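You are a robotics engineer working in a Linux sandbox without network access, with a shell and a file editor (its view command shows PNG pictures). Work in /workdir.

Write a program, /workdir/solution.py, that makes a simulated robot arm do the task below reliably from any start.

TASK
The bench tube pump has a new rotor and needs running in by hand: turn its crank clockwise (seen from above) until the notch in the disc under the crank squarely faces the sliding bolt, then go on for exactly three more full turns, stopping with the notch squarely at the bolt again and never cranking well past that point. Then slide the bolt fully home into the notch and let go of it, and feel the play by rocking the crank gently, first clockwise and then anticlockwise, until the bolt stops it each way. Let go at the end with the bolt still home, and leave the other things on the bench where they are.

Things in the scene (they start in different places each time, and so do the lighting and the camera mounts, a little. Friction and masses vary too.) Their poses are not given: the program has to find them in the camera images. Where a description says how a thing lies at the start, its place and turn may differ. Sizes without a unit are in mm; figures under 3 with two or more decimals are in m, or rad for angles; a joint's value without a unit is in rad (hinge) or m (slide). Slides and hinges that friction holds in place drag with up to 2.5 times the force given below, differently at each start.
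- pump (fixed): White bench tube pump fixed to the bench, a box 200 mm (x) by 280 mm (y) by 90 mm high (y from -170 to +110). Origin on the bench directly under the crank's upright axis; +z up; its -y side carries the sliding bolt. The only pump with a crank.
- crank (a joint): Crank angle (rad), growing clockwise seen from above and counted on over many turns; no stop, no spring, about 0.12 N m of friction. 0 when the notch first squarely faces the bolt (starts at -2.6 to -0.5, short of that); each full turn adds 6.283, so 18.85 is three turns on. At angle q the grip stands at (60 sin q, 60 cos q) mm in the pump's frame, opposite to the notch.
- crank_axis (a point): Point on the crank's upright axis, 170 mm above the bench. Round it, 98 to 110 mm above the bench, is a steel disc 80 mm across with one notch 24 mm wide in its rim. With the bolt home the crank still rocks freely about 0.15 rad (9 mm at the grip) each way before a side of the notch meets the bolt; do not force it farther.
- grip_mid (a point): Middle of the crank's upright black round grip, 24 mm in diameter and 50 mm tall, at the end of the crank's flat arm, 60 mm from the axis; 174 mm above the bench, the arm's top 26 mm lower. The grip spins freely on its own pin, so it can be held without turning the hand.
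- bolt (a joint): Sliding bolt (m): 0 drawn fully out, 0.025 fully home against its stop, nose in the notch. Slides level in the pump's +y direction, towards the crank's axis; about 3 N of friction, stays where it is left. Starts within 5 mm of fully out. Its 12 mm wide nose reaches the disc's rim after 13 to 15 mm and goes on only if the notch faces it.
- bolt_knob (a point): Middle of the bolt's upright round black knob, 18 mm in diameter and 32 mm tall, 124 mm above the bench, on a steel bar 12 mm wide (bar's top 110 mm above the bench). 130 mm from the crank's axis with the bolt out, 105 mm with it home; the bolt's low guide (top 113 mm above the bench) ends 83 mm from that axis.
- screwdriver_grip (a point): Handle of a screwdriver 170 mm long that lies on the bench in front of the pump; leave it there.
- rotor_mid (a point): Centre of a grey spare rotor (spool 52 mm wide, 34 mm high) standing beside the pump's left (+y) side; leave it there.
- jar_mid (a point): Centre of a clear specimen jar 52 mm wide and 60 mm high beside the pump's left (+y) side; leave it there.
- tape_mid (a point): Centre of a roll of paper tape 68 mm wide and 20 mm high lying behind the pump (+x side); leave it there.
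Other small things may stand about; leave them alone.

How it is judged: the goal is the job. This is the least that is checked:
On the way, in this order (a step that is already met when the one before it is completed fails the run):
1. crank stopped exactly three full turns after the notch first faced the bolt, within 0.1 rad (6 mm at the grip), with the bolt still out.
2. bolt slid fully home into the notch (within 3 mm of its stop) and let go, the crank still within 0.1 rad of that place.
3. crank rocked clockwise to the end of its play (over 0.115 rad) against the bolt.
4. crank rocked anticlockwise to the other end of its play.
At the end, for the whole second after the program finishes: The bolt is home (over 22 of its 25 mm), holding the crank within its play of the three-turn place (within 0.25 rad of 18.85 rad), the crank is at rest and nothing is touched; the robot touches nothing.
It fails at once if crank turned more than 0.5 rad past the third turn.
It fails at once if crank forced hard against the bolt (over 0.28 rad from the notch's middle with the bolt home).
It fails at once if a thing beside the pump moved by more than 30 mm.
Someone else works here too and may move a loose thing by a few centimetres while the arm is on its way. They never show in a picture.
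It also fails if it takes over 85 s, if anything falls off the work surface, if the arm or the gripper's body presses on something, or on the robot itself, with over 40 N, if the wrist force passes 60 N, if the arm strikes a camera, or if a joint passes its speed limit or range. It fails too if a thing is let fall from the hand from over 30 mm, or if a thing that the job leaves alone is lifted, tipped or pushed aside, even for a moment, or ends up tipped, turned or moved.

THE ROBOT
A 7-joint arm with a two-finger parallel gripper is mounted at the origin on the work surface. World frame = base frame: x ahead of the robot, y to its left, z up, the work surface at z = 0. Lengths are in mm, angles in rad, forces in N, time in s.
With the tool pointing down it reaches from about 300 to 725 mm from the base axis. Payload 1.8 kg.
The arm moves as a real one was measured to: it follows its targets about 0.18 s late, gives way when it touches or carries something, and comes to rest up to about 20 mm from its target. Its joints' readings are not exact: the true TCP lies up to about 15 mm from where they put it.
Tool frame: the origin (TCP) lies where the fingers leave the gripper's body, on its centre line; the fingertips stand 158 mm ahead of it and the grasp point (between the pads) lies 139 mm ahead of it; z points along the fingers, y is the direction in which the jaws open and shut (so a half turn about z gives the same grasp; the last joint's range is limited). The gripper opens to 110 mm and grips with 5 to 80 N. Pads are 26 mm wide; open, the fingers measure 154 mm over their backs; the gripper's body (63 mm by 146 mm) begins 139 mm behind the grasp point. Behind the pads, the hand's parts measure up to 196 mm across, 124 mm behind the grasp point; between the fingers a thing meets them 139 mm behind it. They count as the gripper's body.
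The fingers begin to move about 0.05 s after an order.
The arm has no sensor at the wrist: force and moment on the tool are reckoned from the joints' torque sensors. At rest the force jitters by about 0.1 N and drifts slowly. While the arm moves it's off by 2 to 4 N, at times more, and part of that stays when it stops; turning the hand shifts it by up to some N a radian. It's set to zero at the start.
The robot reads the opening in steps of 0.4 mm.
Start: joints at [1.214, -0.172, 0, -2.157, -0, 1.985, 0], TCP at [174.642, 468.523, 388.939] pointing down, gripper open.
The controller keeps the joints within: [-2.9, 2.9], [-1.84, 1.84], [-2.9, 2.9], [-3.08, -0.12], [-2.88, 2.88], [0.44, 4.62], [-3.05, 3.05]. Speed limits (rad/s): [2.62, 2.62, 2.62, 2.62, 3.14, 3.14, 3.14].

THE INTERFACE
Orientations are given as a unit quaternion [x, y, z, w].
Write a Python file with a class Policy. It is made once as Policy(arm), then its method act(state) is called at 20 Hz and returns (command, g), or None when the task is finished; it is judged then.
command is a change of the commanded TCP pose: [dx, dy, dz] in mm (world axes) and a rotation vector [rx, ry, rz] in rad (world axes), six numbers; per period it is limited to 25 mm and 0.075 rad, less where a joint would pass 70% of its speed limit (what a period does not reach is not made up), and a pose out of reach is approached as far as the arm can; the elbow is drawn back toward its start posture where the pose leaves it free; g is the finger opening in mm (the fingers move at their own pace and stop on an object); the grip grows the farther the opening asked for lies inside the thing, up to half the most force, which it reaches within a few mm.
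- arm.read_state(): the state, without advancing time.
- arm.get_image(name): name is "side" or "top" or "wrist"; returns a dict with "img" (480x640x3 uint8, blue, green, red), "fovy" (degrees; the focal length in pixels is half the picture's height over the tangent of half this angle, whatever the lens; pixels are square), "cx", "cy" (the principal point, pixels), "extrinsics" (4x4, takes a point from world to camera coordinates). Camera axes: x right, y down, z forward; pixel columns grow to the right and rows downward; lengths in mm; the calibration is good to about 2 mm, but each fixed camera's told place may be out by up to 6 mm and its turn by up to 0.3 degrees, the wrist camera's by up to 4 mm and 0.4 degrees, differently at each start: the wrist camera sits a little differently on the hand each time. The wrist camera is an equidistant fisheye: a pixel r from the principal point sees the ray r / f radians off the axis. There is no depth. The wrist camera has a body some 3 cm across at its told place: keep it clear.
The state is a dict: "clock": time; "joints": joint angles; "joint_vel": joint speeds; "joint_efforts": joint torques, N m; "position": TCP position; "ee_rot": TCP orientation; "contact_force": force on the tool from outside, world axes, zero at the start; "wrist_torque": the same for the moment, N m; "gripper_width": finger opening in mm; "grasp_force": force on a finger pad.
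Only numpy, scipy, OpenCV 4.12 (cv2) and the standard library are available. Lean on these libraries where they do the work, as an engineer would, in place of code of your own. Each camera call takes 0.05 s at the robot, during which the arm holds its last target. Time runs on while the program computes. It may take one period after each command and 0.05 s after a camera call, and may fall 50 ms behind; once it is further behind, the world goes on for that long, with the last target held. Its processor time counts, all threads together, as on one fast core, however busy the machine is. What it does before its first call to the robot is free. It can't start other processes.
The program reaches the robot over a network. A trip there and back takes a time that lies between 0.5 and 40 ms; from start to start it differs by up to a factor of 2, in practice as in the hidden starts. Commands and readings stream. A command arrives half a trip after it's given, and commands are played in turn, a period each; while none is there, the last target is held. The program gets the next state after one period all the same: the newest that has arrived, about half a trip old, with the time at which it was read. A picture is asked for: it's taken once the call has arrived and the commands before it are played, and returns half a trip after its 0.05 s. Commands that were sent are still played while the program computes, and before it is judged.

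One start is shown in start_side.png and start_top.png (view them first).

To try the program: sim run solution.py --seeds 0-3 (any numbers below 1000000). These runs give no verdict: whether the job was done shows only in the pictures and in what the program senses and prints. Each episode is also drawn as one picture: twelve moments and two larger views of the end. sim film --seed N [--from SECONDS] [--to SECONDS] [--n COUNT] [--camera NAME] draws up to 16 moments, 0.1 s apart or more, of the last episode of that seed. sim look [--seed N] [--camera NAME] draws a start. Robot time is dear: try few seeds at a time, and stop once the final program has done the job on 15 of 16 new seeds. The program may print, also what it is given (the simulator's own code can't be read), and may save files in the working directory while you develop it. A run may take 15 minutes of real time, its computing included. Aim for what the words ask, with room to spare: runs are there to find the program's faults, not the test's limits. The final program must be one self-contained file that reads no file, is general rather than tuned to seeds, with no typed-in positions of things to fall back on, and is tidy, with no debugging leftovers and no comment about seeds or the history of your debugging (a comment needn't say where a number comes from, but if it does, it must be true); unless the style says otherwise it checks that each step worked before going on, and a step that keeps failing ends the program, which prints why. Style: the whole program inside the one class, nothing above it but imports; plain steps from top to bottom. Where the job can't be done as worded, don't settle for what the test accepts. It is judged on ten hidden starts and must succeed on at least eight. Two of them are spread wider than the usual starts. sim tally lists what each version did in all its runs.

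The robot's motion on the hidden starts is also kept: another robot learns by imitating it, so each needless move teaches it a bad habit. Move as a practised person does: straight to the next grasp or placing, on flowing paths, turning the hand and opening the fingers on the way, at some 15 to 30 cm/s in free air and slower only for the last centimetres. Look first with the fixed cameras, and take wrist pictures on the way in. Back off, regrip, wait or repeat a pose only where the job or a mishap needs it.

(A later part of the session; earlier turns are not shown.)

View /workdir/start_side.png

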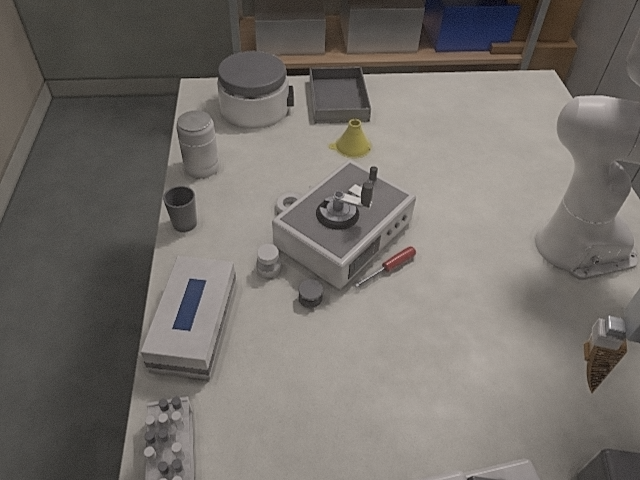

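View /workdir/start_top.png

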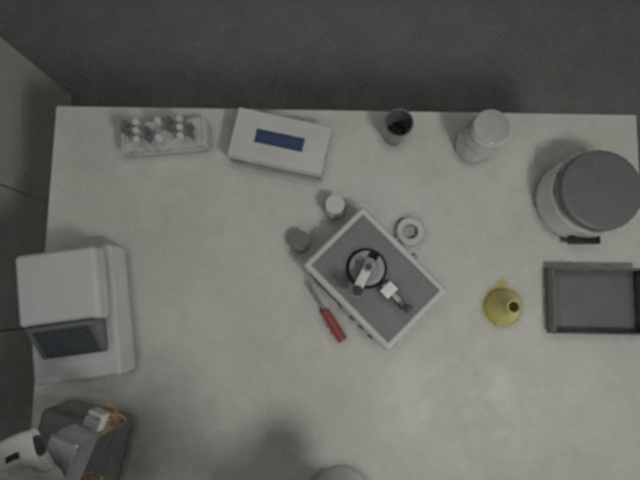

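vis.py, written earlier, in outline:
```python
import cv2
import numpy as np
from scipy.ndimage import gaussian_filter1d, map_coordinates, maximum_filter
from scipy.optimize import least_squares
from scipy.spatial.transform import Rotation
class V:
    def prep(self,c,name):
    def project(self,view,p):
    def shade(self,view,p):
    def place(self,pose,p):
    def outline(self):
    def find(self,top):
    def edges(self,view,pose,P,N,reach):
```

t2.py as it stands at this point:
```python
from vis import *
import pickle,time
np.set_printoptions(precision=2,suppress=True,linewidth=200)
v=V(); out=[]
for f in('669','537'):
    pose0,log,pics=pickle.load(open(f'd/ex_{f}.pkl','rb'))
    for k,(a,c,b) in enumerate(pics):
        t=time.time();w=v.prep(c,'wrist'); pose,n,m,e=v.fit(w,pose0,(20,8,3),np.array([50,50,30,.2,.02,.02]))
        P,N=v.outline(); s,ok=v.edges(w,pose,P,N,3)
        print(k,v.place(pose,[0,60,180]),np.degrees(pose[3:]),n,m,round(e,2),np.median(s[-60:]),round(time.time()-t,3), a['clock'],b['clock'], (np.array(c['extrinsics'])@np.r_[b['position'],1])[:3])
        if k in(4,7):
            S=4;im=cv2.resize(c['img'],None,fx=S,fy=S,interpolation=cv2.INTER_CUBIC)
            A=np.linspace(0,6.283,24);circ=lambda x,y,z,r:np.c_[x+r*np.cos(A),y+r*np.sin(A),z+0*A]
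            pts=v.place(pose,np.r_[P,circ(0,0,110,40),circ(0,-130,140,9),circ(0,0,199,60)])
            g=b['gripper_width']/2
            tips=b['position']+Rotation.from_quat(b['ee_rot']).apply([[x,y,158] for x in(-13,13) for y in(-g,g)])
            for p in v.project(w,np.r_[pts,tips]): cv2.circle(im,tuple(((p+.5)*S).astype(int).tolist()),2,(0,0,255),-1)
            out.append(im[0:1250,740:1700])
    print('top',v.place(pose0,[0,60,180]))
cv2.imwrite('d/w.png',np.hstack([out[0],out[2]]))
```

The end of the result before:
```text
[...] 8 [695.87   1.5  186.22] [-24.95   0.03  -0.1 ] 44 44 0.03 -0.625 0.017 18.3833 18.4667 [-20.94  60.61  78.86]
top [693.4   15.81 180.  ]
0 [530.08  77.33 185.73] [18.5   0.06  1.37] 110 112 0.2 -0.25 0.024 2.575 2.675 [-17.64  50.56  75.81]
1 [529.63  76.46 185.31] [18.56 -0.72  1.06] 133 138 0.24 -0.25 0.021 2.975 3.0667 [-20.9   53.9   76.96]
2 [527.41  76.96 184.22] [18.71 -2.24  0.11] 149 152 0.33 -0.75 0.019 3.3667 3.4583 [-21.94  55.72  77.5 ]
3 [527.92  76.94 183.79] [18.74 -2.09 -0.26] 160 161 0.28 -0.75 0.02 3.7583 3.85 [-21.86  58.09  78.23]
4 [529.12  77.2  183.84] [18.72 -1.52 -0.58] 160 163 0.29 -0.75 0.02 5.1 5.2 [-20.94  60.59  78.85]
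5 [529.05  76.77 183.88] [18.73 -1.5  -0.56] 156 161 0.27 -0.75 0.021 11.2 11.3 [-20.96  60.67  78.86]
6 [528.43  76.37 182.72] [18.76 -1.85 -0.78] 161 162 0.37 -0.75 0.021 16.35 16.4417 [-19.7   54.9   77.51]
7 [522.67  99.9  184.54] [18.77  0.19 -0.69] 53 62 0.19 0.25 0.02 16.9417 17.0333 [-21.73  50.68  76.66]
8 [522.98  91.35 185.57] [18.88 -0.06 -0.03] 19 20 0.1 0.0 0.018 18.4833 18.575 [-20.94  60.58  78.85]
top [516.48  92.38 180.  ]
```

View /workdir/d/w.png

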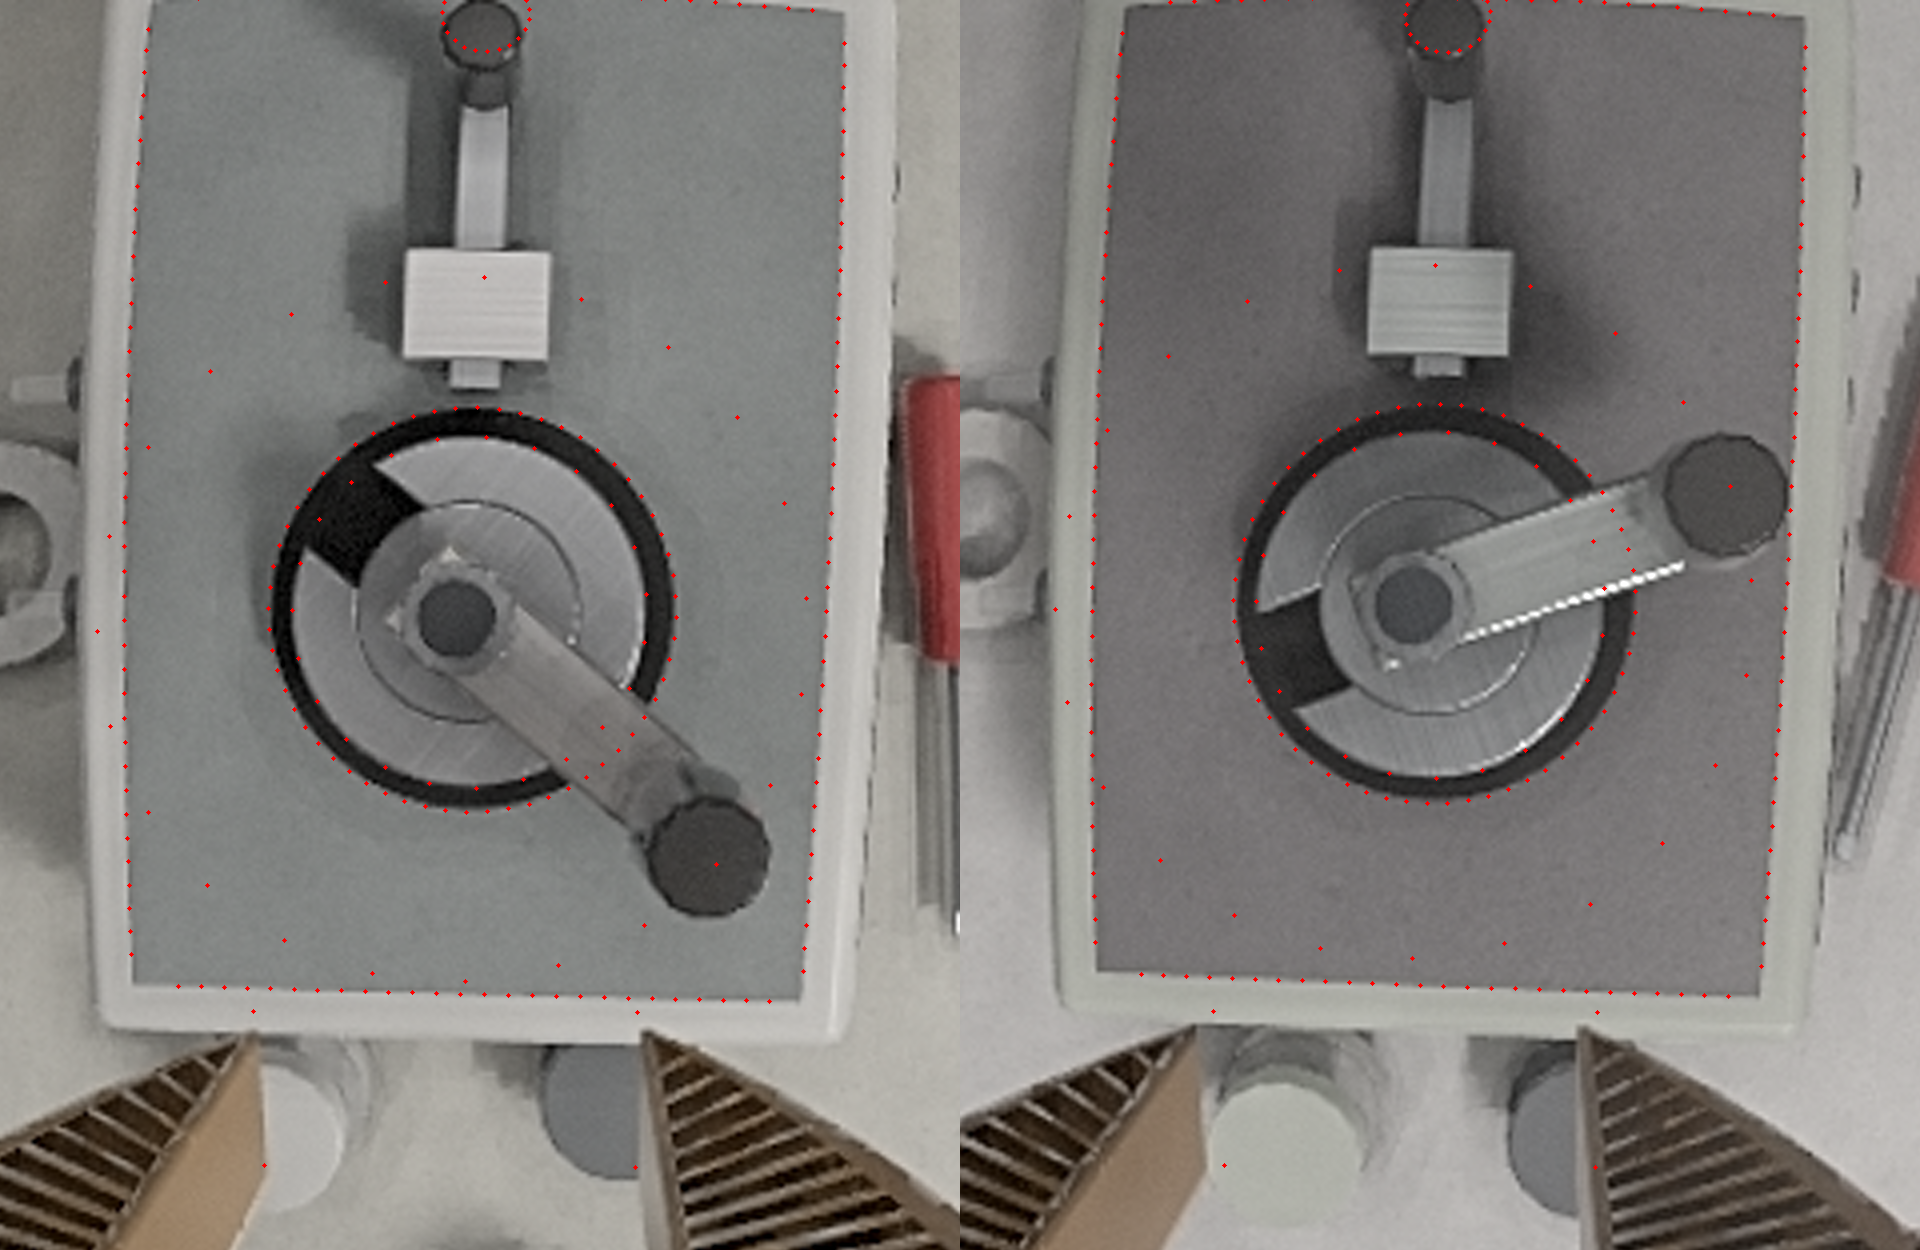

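```bash
cd /workdir; cat > t3.py <<'E'
from vis import *
import pickle
np.set_printoptions(precision=2,suppress=True,linewidth=200)
v=V(); D=[];X=[]
P,N=v.outline(); nr=len(P)-60
P=np.r_[P,N[-60:]*40+[0,0,110]];N=np.r_[N,-N[-60:]]
for f in('669','537'):
    pose0,log,pics=pickle.load(open(f'd/ex_{f}.pkl','rb'))
    for k,(a,c,b) in enumerate(pics[:7]):
        w=v.prep(c,'wrist'); pose=v.fit(w,pose0,(20,8,3),np.array([50,50,30,.2,.02,.02]))[0]
        s,ok=v.edges(w,pose,P,N,3)
        seen=v.project(w,v.place(pose,P+s[:,None]*N));ok&=seen[:,1]<255
        t=v.project(w,v.place(pose,P+s[:,None]*N+np.cross(N,[0,0,1])))-seen
        n=t[:,::-1]*[1,-1]/np.linalg.norm(t,axis=1,keepdims=True)
        D.append((w,seen,n,ok));X+=list(pose)
def res(x):
    Q=P.copy();Q[:nr,2]+=x[0];Q[:nr]+=N[:nr]*x[1]
    Q[nr:-60]+=N[nr:-60]*x[2]+[0,0,x[3]];Q[-60:]-=N[-60:]*x[4];Q[:nr,1]+=x[5]
    return np.concatenate([((v.project(dict(w,fovy=w['fovy']+x[6]),v.place(x[7+6*i:13+6*i],Q))-seen)*n).sum(1)[ok] for i,(w,seen,n,ok) in enumerate(D)])
r=least_squares(res,np.r_[np.zeros(7),X],loss='cauchy',f_scale=.4,x_scale='jac')
print(r.x[:7],np.median(abs(r.fun)))
for p in r.x[7:].reshape(-1,6):print(v.place(p,[0,60,180]),np.degrees(p[3:]))
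E
python3 t3.py
```

```text
[ 1.51  0.07 -0.09 -2.67 -0.18  0.02 -0.26] 0.11767083262652811
[694.11   7.42 185.57] [-24.98  -1.15  -0.91]
[694.37   6.49 185.  ] [-24.97  -1.34  -1.  ]
[694.94   5.82 184.33] [-25.01  -1.2   -1.09]
[695.14   5.63 183.63] [-25.02  -1.18  -1.28]
[695.12   5.63 183.21] [-25.07  -1.28  -1.39]
[695.42   5.57 183.  ] [-25.08  -1.3   -1.34]
[695.51   5.28 182.68] [-25.06  -1.22  -1.41]
[528.08  79.28 182.64] [18.74 -1.01  0.03]
[528.65  79.09 181.79] [18.73 -1.23 -0.51]
[529.28  78.26 181.38] [18.76 -1.16 -0.52]
[529.72  77.78 181.09] [18.76 -1.08 -0.59]
[529.64  77.47 180.97] [18.73 -1.2  -0.59]
[529.72  77.19 181.02] [18.75 -1.08 -0.68]
[529.7   77.03 180.63] [18.73 -1.04 -0.77]
```

```bash
cd /workdir; cat > solution.py <<'E'
import cv2
import numpy as np
from scipy.interpolate import BPoly
from scipy.ndimage import gaussian_filter1d, map_coordinates, maximum_filter
from scipy.optimize import least_squares
from scipy.spatial.transform import Rotation


class Policy:
    """Runs in the tube pump: crank three turns, slide the bolt home, feel the play.

    Lengths are in mm. Moves are planned for the grasp point in the pump's frame, whose pose
    is (x, y, z, yaw, pitch, roll). The jaws shut along the pump's x and the wrist camera is
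    on the bolt's side, so it looks down on the notch and the hand never has to turn again.
    """

    # The pump
    PANEL_X, PANEL_Y, PANEL_Z = (-85, 85), (-155, 95), 92
    RING_RADIUS, RING_Z = 48, 93.3
    DISC_RADIUS, DISC_Z, NOTCH_WIDTH = 40, 110, 24
    CRANK_RADIUS, GRIP_WIDTH, GRIP_TOP = 60, 24, 199
    KNOB_Y, KNOB_WIDTH, KNOB_TOP = -130, 18, 140
    NOSE_Y, BOLT_TRAVEL = -55, 25
    LAST_ANGLE, PLAY = 6 * np.pi, 0.15

    # The hand
    GRASP_DEPTH, FINGERTIP = 139, (13, 0, 158)
    HAND_IN_PUMP = Rotation.from_euler("xz", [np.pi, -np.pi / 2])
    GRIP_HOLD_Z, KNOB_HOLD_Z, OPEN = 180, 138, 62

    # The servo
    PERIOD, LAG = 0.05, 0.21
    GAIN, TRIM_RATE, MAX_TRIM = 0.5, 3.0, 40
    MAX_FORCE, TRIES = 35, 3

    class Failed(Exception):
        """A step did not work; the message says why."""

    def __init__(self, arm):
        self.arm = arm
        self.outline = self.pump_outline()
        self.state = arm.read_state()
        self.sent_position = np.array(self.state["position"], float)
        self.sent_rotation = Rotation.from_quat(self.state["ee_rot"])
        self.opening = self.state["gripper_width"]
        self.pump = None            # the pump's pose as last seen
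        self.frame = None           # the pose that moves use; it follows self.pump smoothly
        self.bias = np.zeros(3)     # the wrist camera's offset, in the pump's frame
        self.aim = None             # where the grasp point is being sent, in the pump's frame
        self.aims = []              # recent (time, x, y, z) of the aim in the world
        self.trim = np.zeros(3)     # added to the aim against the arm's sag and friction
        self.tare = None            # the force reading before the present grasp
        self.steps = self.run()

    def act(self, state):
        self.state = state
        return next(self.steps, None)

    # ------------------------------------------------------------------ the job

    def run(self):
        try:
            angle = self.survey()
            angle = yield from self.reach_crank(angle)
            angle = yield from self.turn_crank(angle)
            angle = yield from self.shoot_bolt()
            yield from self.rock_crank(angle)
        except self.Failed as reason:
            print("Stopped:", reason)
        if self.aims:
            yield from self.withdraw()

    def survey(self):
        """Find the pump and its crank's angle with the fixed cameras."""
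        for _ in range(self.TRIES):
            top, side = self.picture("top"), self.picture("side")
            pose = self.fit_pump(top, self.search_pump(top))
            if pose is not None:
                break
        else:
            raise self.Failed("the top camera does not show the pump")
        self.pump, self.frame = pose, pose.copy()
        self.aim = self.hand()
        side_pose = self.fit_pump(side, pose)
        sights = [(top, pose), (side, pose if side_pose is None else side_pose)]
        return self.crank_angle(sights, -1.55, 1.5)

    def reach_crank(self, angle):
        """Swing over to the grip, correcting the aim from wrist pictures, and take hold."""
        seen = []

        def look():
            view = self.look_at_pump()
            if view is not None:
                seen.append(self.crank_angle([(view, self.pump)], angle, 0.4))

        def last_look():
            for _ in range(self.TRIES):
                look()
                if seen:
                    return
            raise self.Failed("the wrist camera does not show the pump")

        def route():
            grip = self.grip_at(seen[-1] if seen else angle)
            return [grip + [0, 0, 110], grip + [0, 0, 125], grip + [0, 0, 125], grip]

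        yield from self.glide(route, 280, self.OPEN, looks={150: look, 70: last_look})
        yield from self.grasp(self.GRIP_WIDTH, "the crank's grip")
        return seen[-1]

    def turn_crank(self, start):
        """Crank on to the three-turn place and check there that the notch faces the bolt."""
        way = (self.LAST_ANGLE - start) * self.CRANK_RADIUS
        looked = False
        for share in self.pace(way / 150, 0.7, 1.3):
            angle = start + share * (self.LAST_ANGLE - start)
            yield self.command(self.grip_at(angle), along=[np.cos(angle), -np.sin(angle), 0])
            if not looked and angle > self.LAST_ANGLE - 0.1:
                looked = True
                self.look_at_held_crank()
        for _ in range(self.TRIES):
            yield from self.settle(0.8, along=[1, 0, 0])
            angle = self.look_at_held_crank()
            if abs(angle) < 0.035:
                return angle
        raise self.Failed(f"the notch stays {angle:.2f} rad off the bolt")

    def shoot_bolt(self):
        """Slide the bolt home, let go, and check it on the way back to the grip."""
        bolt, angle = 2.5, 0.0

        def look():
            nonlocal bolt, angle
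            view = self.insist_on_pump()
            bolt = self.bolt_position(view)
            angle = self.crank_angle([(view, self.pump)], 0, 0.4)

        def to_knob():
            y = self.KNOB_Y + bolt
            return [[0, 0, 215], [0, y, 225], [0, y, self.KNOB_HOLD_Z]]

        def to_grip():
            return [[0, self.KNOB_Y + self.BOLT_TRAVEL, 225], [0, 0, 215], self.grip_at(angle)]

        yield from self.release()
        for _ in range(self.TRIES):
            yield from self.glide(to_knob, 220, 50)
            yield from self.grasp(self.KNOB_WIDTH, "the bolt's knob")
            yield from self.push_to_stop([0, 1, 0], self.BOLT_TRAVEL - bolt, 4, 30, 6)
            yield from self.release()
            yield from self.glide(to_grip, 220, self.OPEN, looks={25: look})
            if abs(angle) > 0.09:
                raise self.Failed(f"the crank has shifted {angle:.2f} rad off the bolt")
            if bolt > self.BOLT_TRAVEL - 2:
                return angle
        raise self.Failed(f"the bolt goes in only {bolt:.0f} mm")

    def rock_crank(self, angle):
        """Rock the crank against the bolt, clockwise and then anticlockwise."""
        yield from self.grasp(self.GRIP_WIDTH, "the crank's grip")
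        for sense in (1, -1):
            for _ in range(self.TRIES):
                way = (self.PLAY - sense * angle) * self.CRANK_RADIUS
                felt = yield from self.push_to_stop([sense, 0, 0], way, 3, 14, 3)
                angle = self.look_at_held_crank()
                if felt and sense * angle > 0.125:
                    break
            else:
                raise self.Failed(f"no end of the play felt; the crank is at {angle:.2f} rad")

    def withdraw(self):
        """Let go and lift the fingers clear of the pump."""
        yield from self.release()
        clear = np.r_[self.aim[:2], max(self.aim[2] + 10, self.GRIP_TOP + 55)]
        yield from self.glide(lambda: [clear], 200, self.OPEN)

    # ------------------------------------------------------------------ moving

    def grip_at(self, angle):
        r = self.CRANK_RADIUS
        return np.array([r * np.sin(angle), r * np.cos(angle), self.GRIP_HOLD_Z])

    def grasp_point(self):
        reach = Rotation.from_quat(self.state["ee_rot"]).apply([0, 0, self.GRASP_DEPTH])
        return self.state["position"] + reach

    def hand(self):
        """The grasp point as read, in the pump's frame."""
        return self.turn_of(self.frame).inv().apply(self.grasp_point() - self.frame[:3])

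    def force(self):
        """The force on the hand since it took hold, in the pump's frame."""
        return self.turn_of(self.frame).inv().apply(self.state["contact_force"] - self.tare)

    def command(self, aim, along=None, turn_left=(0, 0, 0)):
        """One period's order. A held thing moves only `along` one way; only that is corrected."""
        if self.tare is not None and np.linalg.norm(self.force()) > self.MAX_FORCE:
            raise self.Failed("the hand meets too much force")
        self.frame += 0.3 * (np.r_[self.place(self.pump, self.bias), self.pump[3:]] - self.frame)
        self.aim = np.array(aim, float)
        target, now = self.place(self.frame, aim), self.state["clock"]
        self.aims = self.aims[-12:] + [np.r_[now, target]]
        times, *track = np.transpose(self.aims)
        error = [np.interp(now - self.LAG, times, axis) for axis in track] - self.grasp_point()
        if along is not None:
            along = self.turn_of(self.frame).apply(along)
            error = along * (error @ along)
        error = error.clip(-10, 10)
        self.trim += self.TRIM_RATE * self.PERIOD * error
        self.trim = self.trim.clip(-self.MAX_TRIM, self.MAX_TRIM)

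        rotation = Rotation.from_euler("zyx", turn_left) * self.turn_of(self.frame) * self.HAND_IN_PUMP
        position = target + self.trim + self.GAIN * error - rotation.apply([0, 0, self.GRASP_DEPTH])
        shift = self.limit(position - self.sent_position, 20)
        spin = self.limit((rotation * self.sent_rotation.inv()).as_rotvec(), 0.074)
        self.sent_position += shift
        self.sent_rotation = Rotation.from_rotvec(spin) * self.sent_rotation
        return np.r_[shift, spin], float(self.opening)

    def pace(self, cruise_time, rise_time, fall_time):
        """The share of a move done after each period, speeding up and slowing down smoothly."""
        ramps = (rise_time + fall_time) / 2
        total = max(cruise_time, ramps) + ramps
        t = np.arange(self.PERIOD / 2, total, self.PERIOD)
        speed = np.sin(np.pi / 2 * np.minimum(t / rise_time, (total - t) / fall_time).clip(0, 1)) ** 2
        return np.cumsum(speed) / speed.sum()

    def glide(self, route, speed, opening, looks=()):
        """Follow the Bezier curve that route() gives, turning the hand and setting the fingers.

        `looks` maps a distance still to go to a call that takes a picture there.
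        """
        start, first_opening, looks = self.aim, self.opening, dict(looks)
        goal = self.turn_of(self.frame) * self.HAND_IN_PUMP
        turn = (self.sent_rotation * goal.inv()).as_euler("zyx")
        turn[0] = (turn[0] + 1) % (2 * np.pi) - 1   # the way round that the last joint allows

        def curve(u):
            return BPoly(np.array([start, *route()])[:, None], [0, 1])(u)

        knots = np.linspace(0, 1, 200)
        way = np.r_[0, np.cumsum(np.linalg.norm(np.diff(curve(knots), axis=0), axis=1))]
        turning = self.pace(abs(turn[0]) / 1.4, 0.3, 0.5)
        for i, share in enumerate(self.pace(max(way[-1] / speed, abs(turn[0]) / 1.25), 0.4, 0.7)):
            self.opening = first_opening + min(2 * share, 1) * (opening - first_opening)
            turn_left = turn * (1 - turning[min(i, len(turning) - 1)])
            yield self.command(curve(np.interp(share * way[-1], way, knots)), turn_left=turn_left)
            if looks and (1 - share) * way[-1] < max(looks):
                looks.pop(max(looks))()

    def settle(self, tolerance, along=None):
        """Hold the aim until the hand has caught up with it."""
        for _ in range(50):
            error = self.aim - self.hand()
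            if np.linalg.norm(error if along is None else error @ along) < tolerance:
                return
            yield self.command(self.aim, along)
        raise self.Failed(f"the hand stays {np.linalg.norm(error):.0f} mm off its aim")

    def grasp(self, width, name):
        """Shut the fingers on a thing and check its width."""
        yield from self.settle(3)
        self.tare = np.array(self.state["contact_force"])
        self.opening = width - 8
        for _ in range(30):
            yield self.command(self.aim, along=[0, 0, 0])
            if self.state["grasp_force"] > 15 and abs(self.state["gripper_width"] - width) < 5:
                return
        raise self.Failed(f"{name} is not between the fingers")

    def release(self):
        """Open the fingers where they are, until they are clear of what they held."""
        self.opening, self.tare = self.OPEN, None
        for _ in range(20):
            if self.state["gripper_width"] > self.GRIP_WIDTH + 8:
                return
            yield self.command(self.aim, along=[0, 0, 0])

    def push_to_stop(self, along, way, slack, speed, firmness):
        """Push the held thing to a stop due after `way` +- `slack`; return whether it was felt.

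        The stop is felt as a rise of the force by `firmness` over the drag of sliding.
        """
        along = np.array(along, float)
        origin = self.hand()
        start = self.aim + along * ((origin - self.aim) @ along)
        drags, pushes, felt = [], [], False
        for i in range(1, 120):
            yield self.command(start + along * min(i * speed * self.PERIOD, way + slack + 1), along)
            gone = (self.hand() - origin) @ along
            pushes.append(-self.force() @ along)
            if gone < way - slack or not drags:
                drags.append(pushes[-1])
            felt = gone > way - slack and np.mean(pushes[-3:]) > np.median(drags[-6:]) + firmness
            if felt or gone > way + slack or pushes[-1] > 20:
                break
        self.aim, self.aims = start + along * gone, self.aims[-1:]
        return felt

    # ------------------------------------------------------------------ seeing

    def picture(self, name):
        view = dict(self.arm.get_image(name), fisheye=name == "wrist", last_row=479)
        grey = cv2.cvtColor(view["img"], cv2.COLOR_BGR2GRAY).astype(np.float32)
        view["shade"] = np.log(cv2.GaussianBlur(grey, (0, 0), 0.7) + 10)
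        return view

    def look_at_pump(self):
        """Update the pump's pose from a wrist picture; return the picture if that worked."""
        view = self.picture("wrist")
        view["last_row"] = 252
        points, normals = (part[::3] for part in self.outline)
        shifts = np.mgrid[-36:37:3, -36:37:3, 0:1].reshape(3, -1).T
        scores = self.contrast(view, self.pump, points + shifts[:, None], normals, (3.5,))
        pose = self.fit_pump(view, np.r_[self.place(self.pump, shifts[scores.argmax()]), self.pump[3:]])
        if pose is None:
            return None
        self.pump = pose
        return view

    def insist_on_pump(self):
        for _ in range(self.TRIES):
            view = self.look_at_pump()
            if view is not None:
                return view
        raise self.Failed("the wrist camera has lost the pump")

    def look_at_held_crank(self):
        """The notch's angle from the bolt. The grip, central in the jaws, gives the camera's bias."""
        view = self.insist_on_pump()
        angle = self.crank_angle([(view, self.pump)], 0, 0.8)
        return angle

    def search_pump(self, view):
        """A rough pose: of the dark rings on the bench, the one with the pump's panel round it."""
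        x, y = np.mgrid[150:900:3, -600:600:3]
        grid = np.dstack([x, y, np.full(x.shape, self.RING_Z)])
        plan = np.nan_to_num(self.shade(view, grid), nan=np.median(view["shade"]))
        radius = np.hypot(*np.mgrid[-60:61:3, -60:61:3])
        off_ring = abs(radius - (self.RING_RADIUS + self.DISC_RADIUS) / 2)
        dark, light = off_ring < 3, abs(off_ring - 9.5) < 3
        ringness = cv2.filter2D(plan, -1, light / light.sum() - dark / dark.sum())
        peaks = ringness == maximum_filter(ringness, 15)
        centres = grid[peaks][np.argsort(-ringness[peaks])[:5]] * [1, 1, 0]
        yaws = np.radians(np.arange(-180, 180, 2))
        points, normals = (self.spun(part, yaws) for part in self.outline)
        scores = np.array([self.contrast(view, np.r_[centre, 0, 0, 0], points, normals, (4,))
                           for centre in centres])
        centre, yaw = np.unravel_index(scores.argmax(), scores.shape)
        return np.r_[centres[centre], yaws[yaw], 0, 0]

    def fit_pump(self, view, guess):
        """Fit the pump's outline to the picture's edges; None if too few of them agree."""
        points, normals = self.outline
        give = [30, 30, 20, 0.1, 0.02, 0.02] if view["fisheye"] else [30, 30, 1, 0.1, 1e-3, 1e-3]
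        pose = guess
        for reach in (6, 3):
            steps = np.arange(-reach, reach + 0.1, 0.25)
            lines = points[:, None] + steps[:, None] * normals[:, None]
            profiles = np.exp(self.shade(view, self.place(pose, lines)))
            slopes = gaussian_filter1d(profiles, 2, axis=1, order=1, mode="nearest")
            edges = points + steps[slopes.argmax(1), None] * normals
            pixels = self.project(view, self.place(pose, edges))
            ahead = self.project(view, self.place(pose, edges + np.cross(normals, [0, 0, 1]))) - pixels
            across = ahead[:, ::-1] * [1, -1] / np.linalg.norm(ahead, axis=1, keepdims=True)
            found = (slopes.max(1) > 0.4) & (pixels[:, 1] < view["last_row"])

            def misses(trial):
                return ((self.project(view, self.place(trial, points)) - pixels) * across).sum(1)[found]

            pose = least_squares(lambda trial: np.r_[misses(trial), (trial - guess) / give], pose,
                                 loss="soft_l1", f_scale=reach / 12, x_scale="jac", max_nfev=12).x
        return pose if (abs(misses(pose)) < 1).sum() > 0.4 * len(points) else None

    def crank_angle(self, sights, middle, spread):
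        """The angle near `middle` at which the notch's sides and the grip's top show best."""
        sides = np.array([[side, 0, 0] for side in (-1, 1) for _ in range(8)])
        notch = sides * self.NOTCH_WIDTH / 2 + [[0, y, self.DISC_Z] for y in 2 * list(np.linspace(-35, -24, 8))]
        round_ = self.circle(12)
        grip = round_ * self.GRIP_WIDTH / 2 + [0, self.CRANK_RADIUS, self.GRIP_TOP]
        angles = middle + np.arange(-spread, spread, 0.005)
        points, normals = self.spun(np.r_[notch, grip], -angles), self.spun(np.r_[sides, round_], -angles)
        scores = sum(self.contrast(view, pose, points, normals) for view, pose in sights)
        return angles[scores.argmax()]

    def bolt_position(self, view):
        """How far in the bolt is, from its nose and the top of its knob."""
        nose = np.array([[x, self.NOSE_Y, self.DISC_Z] for x in range(-4, 5)])
        round_ = self.circle(12)
        knob = round_ * self.KNOB_WIDTH / 2 + [0, self.KNOB_Y, self.KNOB_TOP]
        normals = np.r_[[[0, -1, 0]] * len(nose), round_]
        travels = np.arange(-2, self.BOLT_TRAVEL + 3, 0.25)
        points = np.r_[nose, knob] + travels[:, None, None] * [0, 1, 0]
        return travels[self.contrast(view, self.pump, points, normals).argmax()]

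    def pump_outline(self):
        """Points on the edges of the panel, ring and disc, with normals from dark to light."""
        points, normals = [], []
        for side, x_edge, y_edge in zip((-1, 1), self.PANEL_X, self.PANEL_Y):
            for x in range(self.PANEL_X[0] + 7, self.PANEL_X[1] - 6, 6):
                points.append([x, y_edge, self.PANEL_Z])
                normals.append([0, side, 0])
            for y in range(self.PANEL_Y[0] + 8, self.PANEL_Y[1] - 6, 6):
                points.append([x_edge, y, self.PANEL_Z])
                normals.append([side, 0, 0])
        round_ = self.circle(40)
        ring = round_ * self.RING_RADIUS + [0, 0, self.RING_Z]
        disc = round_ * self.DISC_RADIUS + [0, 0, self.DISC_Z]
        return np.r_[points, ring, disc], np.r_[normals, round_, -round_]

    def contrast(self, view, pose, points, normals, gaps=(0.7, 1.5, 3)):
        """How much lighter the picture gets along the normals, for each set of edge points."""
        rises = [self.shade(view, self.place(pose, points + gap * normals))
                 - self.shade(view, self.place(pose, points - gap * normals)) for gap in gaps]
        return np.tanh(np.nan_to_num(rises) / 0.4).mean(axis=(0, -1))

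    def shade(self, view, points):
        """Log brightness at world points; NaN outside the picture."""
        pixels = self.project(view, points)
        return map_coordinates(view["shade"], [pixels[..., 1], pixels[..., 0]], order=1, cval=np.nan)

    # ------------------------------------------------------------------ geometry

    @staticmethod
    def project(view, points):
        extrinsics = np.asarray(view["extrinsics"])
        rays = points @ extrinsics[:3, :3].T + extrinsics[:3, 3]
        focal = len(view["img"]) / 2 / np.tan(np.radians(view["fovy"]) / 2)
        if view["fisheye"]:
            off_axis = np.hypot(rays[..., 0], rays[..., 1]) + 1e-9
            scale = focal * np.arctan2(off_axis, rays[..., 2]) / off_axis
        else:
            scale = focal / rays[..., 2]
        return rays[..., :2] * scale[..., None] + [view["cx"], view["cy"]]

    @staticmethod
    def turn_of(pose):
        return Rotation.from_euler("zyx", pose[3:])

    def place(self, pose, points):
        """Points of the pump's frame in the world."""
        return np.asarray(points, float) @ self.turn_of(pose).as_matrix().T + pose[:3]

    @staticmethod
    def spun(points, angles):
        """The points turned anticlockwise about z by each of the angles."""
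        return points @ Rotation.from_euler("z", -angles[:, None]).as_matrix()

    @staticmethod
    def circle(count):
        angles = np.arange(count) * 2 * np.pi / count
        return np.c_[np.cos(angles), np.sin(angles), np.zeros(count)]

    @staticmethod
    def limit(vector, size):
        return vector * size / max(np.linalg.norm(vector), size)
E
cat > dbg_tail.py <<'E'

import pickle
Base=Policy
class Policy(Base):
    def __init__(s,arm):
        s.L=[];s.V=[];s.ph='';super().__init__(arm); np.set_printoptions(precision=1,suppress=True,linewidth=200)
    def act(s,st):
        r=super().act(st)
        if r is None:
            k=int(abs(s.V[0]['extrinsics'][0][3])*1e4); print('key',k)
            for v in s.V: v.pop('shade')
            pickle.dump((s.L,s.V),open(f'd/r_{k}.pkl','wb'))
        else:
            g=s.steps;n=[]
            while g is not None: n.append(g.__name__); g=g.gi_yieldfrom
            Ri=s.turn_of(s.frame).inv()
            s.L.append(dict(st=st,ph='/'.join(n[1:]),aim=s.aim.copy(),hand=s.hand(),trim=Ri.apply(s.trim),f=s.force() if s.tare is not None else np.zeros(3),cmd=r[0],gp=s.grasp_point()))
        return r
    def picture(s,n):
        v=super().picture(n); v['t']=s.state['clock']; v['name']=n; s.V.append(v); return v
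    def fit_pump(s,v,g):
        p=super().fit_pump(v,g); v['pose']=p; v['guess']=g
        if p is None: print('FIT FAIL',v['name'],v['t'])
        return p
    def crank_angle(s,si,*a):
        q=super().crank_angle(si,*a); v,p=si[0]; v['q']=q
        print('%.2f'%v['t'],v['name'],s.place(p,[0,60,180]),np.degrees(p[3:]),'q %.3f'%q,'hand',s.hand(),'bias',s.bias); return q
    def bolt_position(s,v):
        b=super().bolt_position(v); v['b']=b; print('bolt',b); return b
E
cat > go.sh <<'E'
cat solution.py dbg_tail.py > dbg.py; sim run dbg.py --seeds $1 > d/out.txt; cat d/out.txt
awk '/^seed [0-9]+:/{s=$2} /key/{print s,$2}' d/out.txt | tr -d : | while read s k; do mv d/r_$k.pkl d/run$s.pkl; done
E
cat > lg.py <<'E'
import pickle,sys,numpy as np
L,V=pickle.load(open(f'd/run{sys.argv[1]}.pkl','rb'))
f=lambda a:' '.join('%6.1f'%x for x in a)
for l in L[::int(sys.argv[4])]:
    t=l['st']['clock']
    if float(sys.argv[2])<=t<=float(sys.argv[3]): print('%5.2f'%t,l['ph'][-12:].ljust(12),f(l['aim']),'|',f(l['hand']),'|',f(l['trim']),'|',f(l['f']),'|%5.1f %4.1f'%(l['st']['gripper_width'],l['st']['grasp_force']))
E
bash go.sh 0-1; python3 lg.py 0 0 13 3
```

```text
seed 0: ran (28.75 s)
  peaks (forces smoothed over 0.04 s; joint_speed as a share of its limit): {'wrist_N': 12.85, 'joint_speed': 0.36}
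  printed:
    0.00 top [694.6  15.4 179.9] [-24.6  -0.   -0. ] q -0.875 hand [-661.2  255.4  245.5] bias [0. 0. 0.]
    2.50 wrist [695.2   5.5 187.2] [-25.1  -1.4  -1.1] q -0.905 hand [-140.9   66.9  289.4] bias [0. 0. 0.]
    2.88 wrist [695.1   4.9 185.2] [-25.1  -1.4  -1.5] q -0.895 hand [-57.9  46.  282.9] bias [0. 0. 0.]
    13.22 wrist [695.4   7.7 184.9] [-24.9  -1.2  -1.3] q -0.305 hand [-20.3  55.3 177.5] bias [0. 0. 0.]
    13.70 wrist [695.1   7.7 184.7] [-24.9  -1.3  -1.4] q 0.020 hand [  0.1  56.5 177.2] bias [0. 0. 0.]
    bolt 25.0
    18.93 wrist [695.1   6.1 184.4] [-25.   -1.1  -1.4] q -0.030 hand [-12.3  26.9 216.1] bias [0. 0. 0.]
    22.12 wrist [695.    6.7 184.3] [-24.9  -1.3  -1.5] q 0.150 hand [ 10.9  58.4 181.1] bias [0. 0. 0.]
    25.30 wrist [694.6   7.5 184.8] [-24.9  -1.1  -1.3] q -0.140 hand [-10.1  58.5 181.7] bias [0. 0. 0.]
    26.08 wrist [694.5   7.7 184.9] [-24.9  -1.1  -1.2] q -0.155 hand [-10.2  58.  181.1] bias [0. 0. 0.]
    key 424140
seed 1: ran (17.46 s)
  peaks (forces smoothed over 0.04 s; joint_speed as a share of its limit): {'wrist_N': 11.36, 'joint_speed': 0.28}
  printed:
    0.00 top [517.3  92.1 178.3] [19.4 -0.   0. ] q -1.935 hand [-198.7  528.4  247. ] bias [0. 0. 0.]
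    2.22 wrist [529.9  77.1 183.1] [18.6 -1.2 -0.7] q -1.955 hand [-82.   73.4 289.7] bias [0. 0. 0.]
    2.61 wrist [529.3  75.8 181.4] [18.7 -1.1 -0.8] q -1.945 hand [-64.   -2.3 284.9] bias [0. 0. 0.]
    13.65 wrist [529.4  79.5 182.8] [18.9 -1.  -0.8] q -0.310 hand [-23.5  57.9 181.2] bias [0. 0. 0.]
    14.59 wrist [529.5  79.3 182.5] [18.9 -1.1 -0.8] q 0.055 hand [ -0.8  58.6 179.5] bias [0. 0. 0.]
    14.59 wrist [529.6  79.3 182.6] [18.9 -1.  -0.8] q 0.055 hand [ -0.8  58.6 179.5] bias [0. 0. 0.]
    14.59 wrist [529.5  79.4 182.5] [18.9 -1.1 -0.8] q 0.065 hand [ -0.8  58.6 179.5] bias [0. 0. 0.]
    Stopped: the notch stays 0.07 rad off the bolt
    key 649406
seed 0 drawn, picture: /workdir/pics/film_16_0.png
seed 1 drawn, picture: /workdir/pics/film_16_1.png
2 run
 0.00 _crank/glide -661.1  255.4  245.5 | -661.2  255.4  245.5 |    0.0   -0.0    0.0 |    0.0    0.0    0.0 |110.4  0.0
 0.30 _crank/glide -651.8  252.1  246.2 | -661.2  255.4  245.5 |    0.2   -0.1    0.0 |    0.0    0.0    0.0 |110.4  0.0
 0.45 _crank/glide -621.6  241.4  248.4 | -660.3  255.5  245.5 |    0.9   -0.4    0.1 |    0.0    0.0    0.0 |108.9  0.0
 0.60 _crank/glide -582.2  227.5  251.3 | -648.0  255.1  244.9 |    4.7   -2.6    0.7 |    0.0    0.0    0.0 |105.1  0.0
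 0.75 _crank/glide -542.7  213.6  254.3 | -611.9  248.4  244.9 |    9.8   -5.2    2.7 |    0.0    0.0    0.0 | 99.8  0.0
 0.90 _crank/glide -503.2  199.7  257.3 | -558.3  233.9  249.7 |   10.8   -9.7    4.7 |    0.0    0.0    0.0 | 94.1  0.0
 1.05 _crank/glide -463.7  185.7  260.4 | -510.5  213.2  257.4 |    8.0  -14.3    4.9 |    0.0    0.0    0.0 | 88.8  0.0
 1.20 _crank/glide -424.2  171.8  263.6 | -475.6  191.3  262.9 |    5.3  -15.4    3.4 |    0.0    0.0    0.0 | 83.5  0.0
 1.35 _crank/glide -384.7  157.9  266.9 | -444.3  173.8  265.0 |    6.1  -14.2    2.0 |    0.0    0.0    0.0 | 77.9  0.0
 1.50 _crank/glide -345.2  144.0  270.2 | -408.6  156.7  264.5 |    9.3  -11.8    1.8 |    0.0    0.0    0.0 | 72.6  0.0
 1.65 _crank/glide -305.7  130.0  273.6 | -367.5  139.9  266.2 |   12.4   -7.8    2.9 |    0.0    0.0    0.0 | 66.9  0.0
 1.80 _crank/glide -266.3  116.1  277.1 | -322.9  129.1  272.0 |   13.8   -4.2    3.5 |    0.0    0.0    0.0 | 62.7  0.0
 1.95 _crank/glide -226.8  102.2  280.6 | -280.3  119.2  277.0 |   13.3   -2.6    3.0 |    0.0    0.0    0.0 | 62.0  0.0
 2.10 _crank/glide -187.3   88.3  284.1 | -241.1  106.3  279.0 |   12.6   -1.9    2.8 |    0.0    0.0    0.0 | 62.0  0.0
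 2.25 _crank/glide -147.8   74.4  287.4 | -203.7   90.9  280.8 |   12.5   -0.8    3.5 |    0.0    0.0    0.0 | 62.0  0.0
 2.40 _crank/glide -108.3   60.4  289.8 | -166.4   75.9  285.4 |   13.4    0.9    4.1 |    0.0    0.0    0.0 | 62.0  0.0
 2.63 _crank/glide  -69.9   45.2  287.5 | -106.9   59.5  291.3 |   15.1    2.5    3.1 |    0.0    0.0    0.0 | 62.0  0.0
 2.78 _crank/glide  -48.5   37.5  256.7 |  -76.5   52.6  287.3 |   16.5    1.7    2.1 |    0.0    0.0    0.0 | 62.0  0.0
 3.02 _crank/glide  -46.9   37.5  219.7 |  -40.1   32.8  266.2 |   14.2    1.9    0.4 |    0.0    0.0    0.0 | 62.0  0.0
 3.17 _crank/glide  -46.8   37.5  194.2 |  -31.9   27.5  241.8 |    9.3    4.7   -4.0 |    0.0    0.0    0.0 | 62.0  0.0
 3.32 _crank/glide  -46.8   37.5  182.3 |  -32.9   35.6  209.9 |    3.3    6.6   -7.8 |    0.0    0.0    0.0 | 62.0  0.0
 3.47 _crank/glide  -46.8   37.5  180.0 |  -42.8   42.8  178.4 |   -0.1    5.3   -6.7 |    0.0    0.0    0.0 | 62.0  0.0
 3.62 grasp/settle  -46.8   37.5  180.0 |  -50.1   43.3  164.4 |    0.5    2.5   -2.3 |    0.0    0.0    0.0 | 62.0  0.0
 3.77 grasp/settle  -46.8   37.5  180.0 |  -47.4   39.4  167.4 |    1.3    1.0    2.2 |    0.0    0.0    0.0 | 62.0  0.0
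 3.92 grasp/settle  -46.8   37.5  180.0 |  -43.2   35.6  175.0 |    0.3    1.5    5.5 |    0.0    0.0    0.0 | 62.0  0.0
 4.07 grasp/settle  -46.8   37.5  180.0 |  -42.2   36.8  181.0 |   -1.8    2.2    5.9 |    0.0    0.0    0.0 | 62.0  0.0
 4.22 grasp/settle  -46.8   37.5  180.0 |  -43.8   41.0  182.5 |   -3.4    1.2    4.8 |    0.0    0.0    0.0 | 62.0  0.0
 4.37 grasp/settle  -46.8   37.5  180.0 |  -45.8   42.2  180.9 |   -4.2   -0.9    4.1 |    0.0    0.0    0.0 | 62.0  0.0
 4.52 _crank/grasp  -46.8   37.5  180.0 |  -46.2   38.8  178.7 |   -4.3   -1.5    4.1 |   -0.3   -0.6    0.7 | 62.0  0.0
 4.67 _crank/grasp  -46.8   37.5  180.0 |  -45.3   35.9  178.0 |   -4.3   -1.5    4.1 |   -1.3   -0.9    0.3 | 30.2  0.0
 4.82 turn_crank    -46.3   38.2  180.0 |  -47.0   35.8  177.8 |   -3.9   -0.9    4.1 |    1.1   -0.1    0.4 | 21.2 40.0
 4.97 turn_crank    -42.7   42.1  180.0 |  -47.0   35.8  177.8 |   -3.4   -0.4    4.1 |    0.9   -0.3    0.4 | 21.2 40.0
 5.12 turn_crank    -33.1   50.1  180.0 |  -46.9   35.9  177.8 |   -2.3    0.4    4.1 |    0.0   -1.8    0.3 | 21.2 40.0
 5.27 turn_crank    -15.8   57.9  180.0 |  -46.6   36.3  177.9 |    1.1    1.6    4.1 |   -3.3   -5.2   -0.2 | 21.2 40.0
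 5.42 turn_crank      6.3   59.7  180.0 |  -43.1   39.4  178.0 |    6.5    0.8    4.1 |   -7.6   -4.1   -2.4 | 21.2 40.0
 5.57 turn_crank     27.7   53.2  180.0 |  -29.0   49.6  177.9 |   12.5   -1.3    4.2 |   -8.9    0.4   -3.2 | 21.2 40.0
 5.72 turn_crank     45.3   39.4  180.0 |   -3.0   57.0  177.3 |   17.0   -4.2    4.3 |   -5.6    3.9   -3.3 | 21.2 40.0
 5.87 turn_crank     56.5   20.1  180.0 |   27.6   50.4  176.4 |   19.0   -7.9    4.3 |   -4.7    4.9   -0.5 | 21.2 40.0
 6.02 turn_crank     60.0   -2.1  180.0 |   51.0   28.8  175.5 |   19.3   -9.2    4.3 |   -7.7    3.5   -0.6 | 21.2 40.0
 6.17 turn_crank     55.0  -23.9  180.0 |   59.8    4.8  174.7 |   19.5   -8.5    4.3 |   -9.6    3.5    0.8 | 21.2 40.0
 6.32 turn_crank     42.5  -42.4  180.0 |   60.6   -8.4  174.4 |   18.5   -9.5    4.3 |  -13.5    6.1    1.6 | 21.2 40.1
 6.47 turn_crank     24.0  -55.0  180.0 |   58.5  -19.1  174.2 |   14.6  -11.9    4.2 |   -9.2    7.8    0.6 | 21.2 40.2
 6.62 turn_crank      2.2  -60.0  180.0 |   52.3  -33.3  174.2 |    9.5  -11.6    4.1 |   -4.7    8.2   -1.6 | 21.2 40.1
 6.77 turn_crank    -19.9  -56.6  180.0 |   40.9  -46.8  174.2 |    3.5   -9.4    4.0 |    1.1    4.0   -4.3 | 21.2 40.0
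 6.92 turn_crank    -39.3  -45.4  180.0 |   22.8  -58.0  174.6 |   -2.5   -7.2    3.8 |    4.7    0.9   -2.2 | 21.2 40.0
 7.07 turn_crank    -53.2  -27.8  180.0 |   -2.0  -62.5  175.2 |   -6.1   -4.0    3.7 |    4.2   -3.2   -3.3 | 21.2 40.0
 7.22 turn_crank    -59.7   -6.4  180.0 |  -29.0  -55.0  176.0 |   -6.2    1.0    3.5 |    3.0   -4.4   -3.2 | 21.2 40.0
 7.37 turn_crank    -57.9   15.9  180.0 |  -49.9  -35.4  176.8 |   -4.2    6.9    3.5 |   -1.4   -7.9    0.0 | 21.2 40.0
 7.52 turn_crank    -48.0   36.0  180.0 |  -60.2   -8.9  177.5 |   -1.6   12.1    3.5 |    4.1   -3.8   -4.0 | 21.2 40.0
 7.67 turn_crank    -31.5   51.1  180.0 |  -57.9   16.4  177.9 |    1.9   15.2    3.5 |    1.0   -5.0   -2.3 | 21.2 40.0
 7.82 turn_crank    -10.6   59.1  180.0 |  -48.3   34.5  178.0 |    6.3   16.5    3.5 |   -1.4   -7.1   -1.3 | 21.2 40.0
 7.97 turn_crank     11.7   58.8  180.0 |  -33.9   47.7  177.8 |   11.5   15.9    3.5 |   -5.5   -5.2   -1.5 | 21.2 40.0
 8.12 turn_crank     32.5   50.5  180.0 |  -12.6   56.9  177.5 |   16.3   13.7    3.5 |   -5.9   -3.6   -1.9 | 21.2 40.0
 8.27 turn_crank     48.7   35.1  180.0 |   12.2   56.9  176.8 |   19.3   10.5    3.5 |   -7.9   -2.5   -0.6 | 21.2 40.0
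 8.42 turn_crank     58.1   14.8  180.0 |   34.8   46.9  176.0 |   20.5    7.3    3.5 |   -9.3   -1.6    0.2 | 21.2 40.0
 8.57 turn_crank     59.5   -7.5  180.0 |   50.8   30.2  175.3 |   20.5    4.5    3.5 |   -9.9    0.4    0.9 | 21.2 40.1
 8.72 turn_crank     52.6  -28.8  180.0 |   58.7   12.6  174.7 |   19.2    1.2    3.5 |  -11.6    1.6    1.1 | 21.2 40.1
 8.87 turn_crank     38.4  -46.1  180.0 |   60.6   -2.7  174.2 |   16.0   -2.5    3.5 |   -9.8    5.3    1.5 | 21.2 40.2
 9.02 turn_crank     18.9  -57.0  180.0 |   58.6  -18.0  174.0 |   12.0   -4.5    3.4 |   -7.8    4.9   -1.0 | 21.2 40.1
 9.17 turn_crank     -3.3  -59.9  180.0 |   52.0  -32.7  174.0 |    6.4   -3.2    3.3 |   -0.1    6.2   -2.2 | 21.2 40.0
 9.32 turn_crank    -25.0  -54.5  180.0 |   40.7  -45.8  174.2 |    0.4   -1.0    3.1 |    6.0    1.9   -2.2 | 21.2 40.0
 9.47 turn_crank    -43.3  -41.6  180.0 |   20.9  -58.0  174.6 |   -5.4    1.2    2.9 |    8.8   -4.2   -3.7 | 21.2 40.1
 9.62 turn_crank    -55.5  -22.8  180.0 |   -7.4  -61.6  175.3 |   -8.1    4.9    2.8 |    6.0   -7.5   -2.4 | 21.2 40.0
 9.77 turn_crank    -60.0   -0.9  180.0 |  -36.8  -49.7  176.2 |   -7.6   10.2    2.6 |    0.6   -8.9   -1.4 | 21.2 40.0
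 9.92 turn_crank    -56.2   21.1  180.0 |  -56.4  -23.1  177.1 |   -5.9   15.6    2.6 |    1.4   -6.8    0.1 | 21.2 40.0
10.07 turn_crank    -44.5   40.2  180.0 |  -60.5    5.9  177.6 |   -4.0   18.3    2.6 |    6.4   -5.0   -3.9 | 21.2 40.0
10.22 turn_crank    -26.7   53.7  180.0 |  -54.7   25.3  177.9 |   -1.4   20.0    2.6 |    2.4   -8.6   -2.1 | 21.2 40.1
10.37 turn_crank     -5.2   59.8  180.0 |  -45.7   38.0  177.9 |    3.0   20.8    2.6 |   -2.3   -7.9   -0.3 | 21.2 40.0
10.52 turn_crank     17.1   57.5  180.0 |  -30.7   50.1  177.7 |    8.5   19.7    2.6 |   -5.5   -5.2   -2.0 | 21.2 40.0
10.67 turn_crank     37.0   47.3  180.0 |   -9.0   57.7  177.3 |   13.4   17.0    2.7 |   -4.7   -4.1   -0.5 | 21.2 40.0
10.82 turn_crank     51.7   30.4  180.0 |   15.2   56.3  176.7 |   16.3   13.4    2.7 |   -7.2   -3.0    1.2 | 21.2 40.0
10.97 turn_crank     59.3    9.4  180.0 |   36.6   45.7  175.9 |   17.5    9.2    2.7 |   -7.3   -0.2   -0.4 | 21.2 40.0
11.12 turn_crank     58.6  -13.0  180.0 |   51.8   28.5  175.2 |   17.2    5.2    2.7 |  -10.0   -0.7   -0.3 | 21.2 40.1
11.27 turn_crank     49.8  -33.5  180.0 |   59.3   10.1  174.5 |   15.1    1.1    2.7 |  -13.7    1.1    2.6 | 21.2 40.1
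11.42 turn_crank     34.0  -49.4  180.0 |   60.3   -6.5  174.2 |   11.7   -2.4    2.6 |   -7.7    5.4   -0.4 | 21.2 40.1
11.57 turn_crank     13.6  -58.4  180.0 |   57.0  -22.2  174.0 |    7.3   -3.6    2.5 |   -3.8    7.3   -1.8 | 21.2 40.0
11.72 turn_crank     -8.8  -59.4  180.0 |   48.9  -36.8  174.0 |    1.5   -1.8    2.4 |    4.6    4.9   -2.4 | 21.2 40.0
11.87 turn_crank    -29.9  -52.0  180.0 |   35.1  -50.1  174.3 |   -4.5    0.3    2.2 |    7.0   -0.7   -4.7 | 21.2 40.1
12.02 turn_crank    -46.9  -37.4  180.0 |   11.7  -60.7  174.8 |   -9.7    2.9    2.1 |    7.2   -7.6   -3.1 | 21.2 40.1
12.17 turn_crank    -57.3  -17.7  180.0 |  -18.6  -59.3  175.6 |  -11.6    7.0    1.9 |    3.3   -7.6   -3.5 | 21.2 40.0
12.32 turn_crank    -59.8    4.6  180.0 |  -46.1  -41.0  176.5 |  -11.0   12.2    1.9 |    1.5   -5.1   -1.9 | 21.2 40.0
12.47 turn_crank    -54.2   25.6  180.0 |  -60.0  -11.6  177.3 |   -9.8   16.1    1.9 |    5.9   -4.0   -4.2 | 21.2 40.0
12.62 turn_crank    -42.9   42.0  180.0 |  -59.7   11.3  177.7 |   -8.2   18.0    1.9 |    5.1   -6.8   -1.8 | 21.2 40.1
12.77 turn_crank    -29.4   52.3  180.0 |  -54.5   25.8  177.9 |   -5.0   20.2    1.9 |    2.4   -5.8   -0.6 | 21.2 40.1
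12.92 turn_crank    -17.3   57.5  180.0 |  -46.5   37.3  177.9 |   -0.7   21.7    1.9 |   -0.6   -9.3   -0.5 | 21.2 40.0
```

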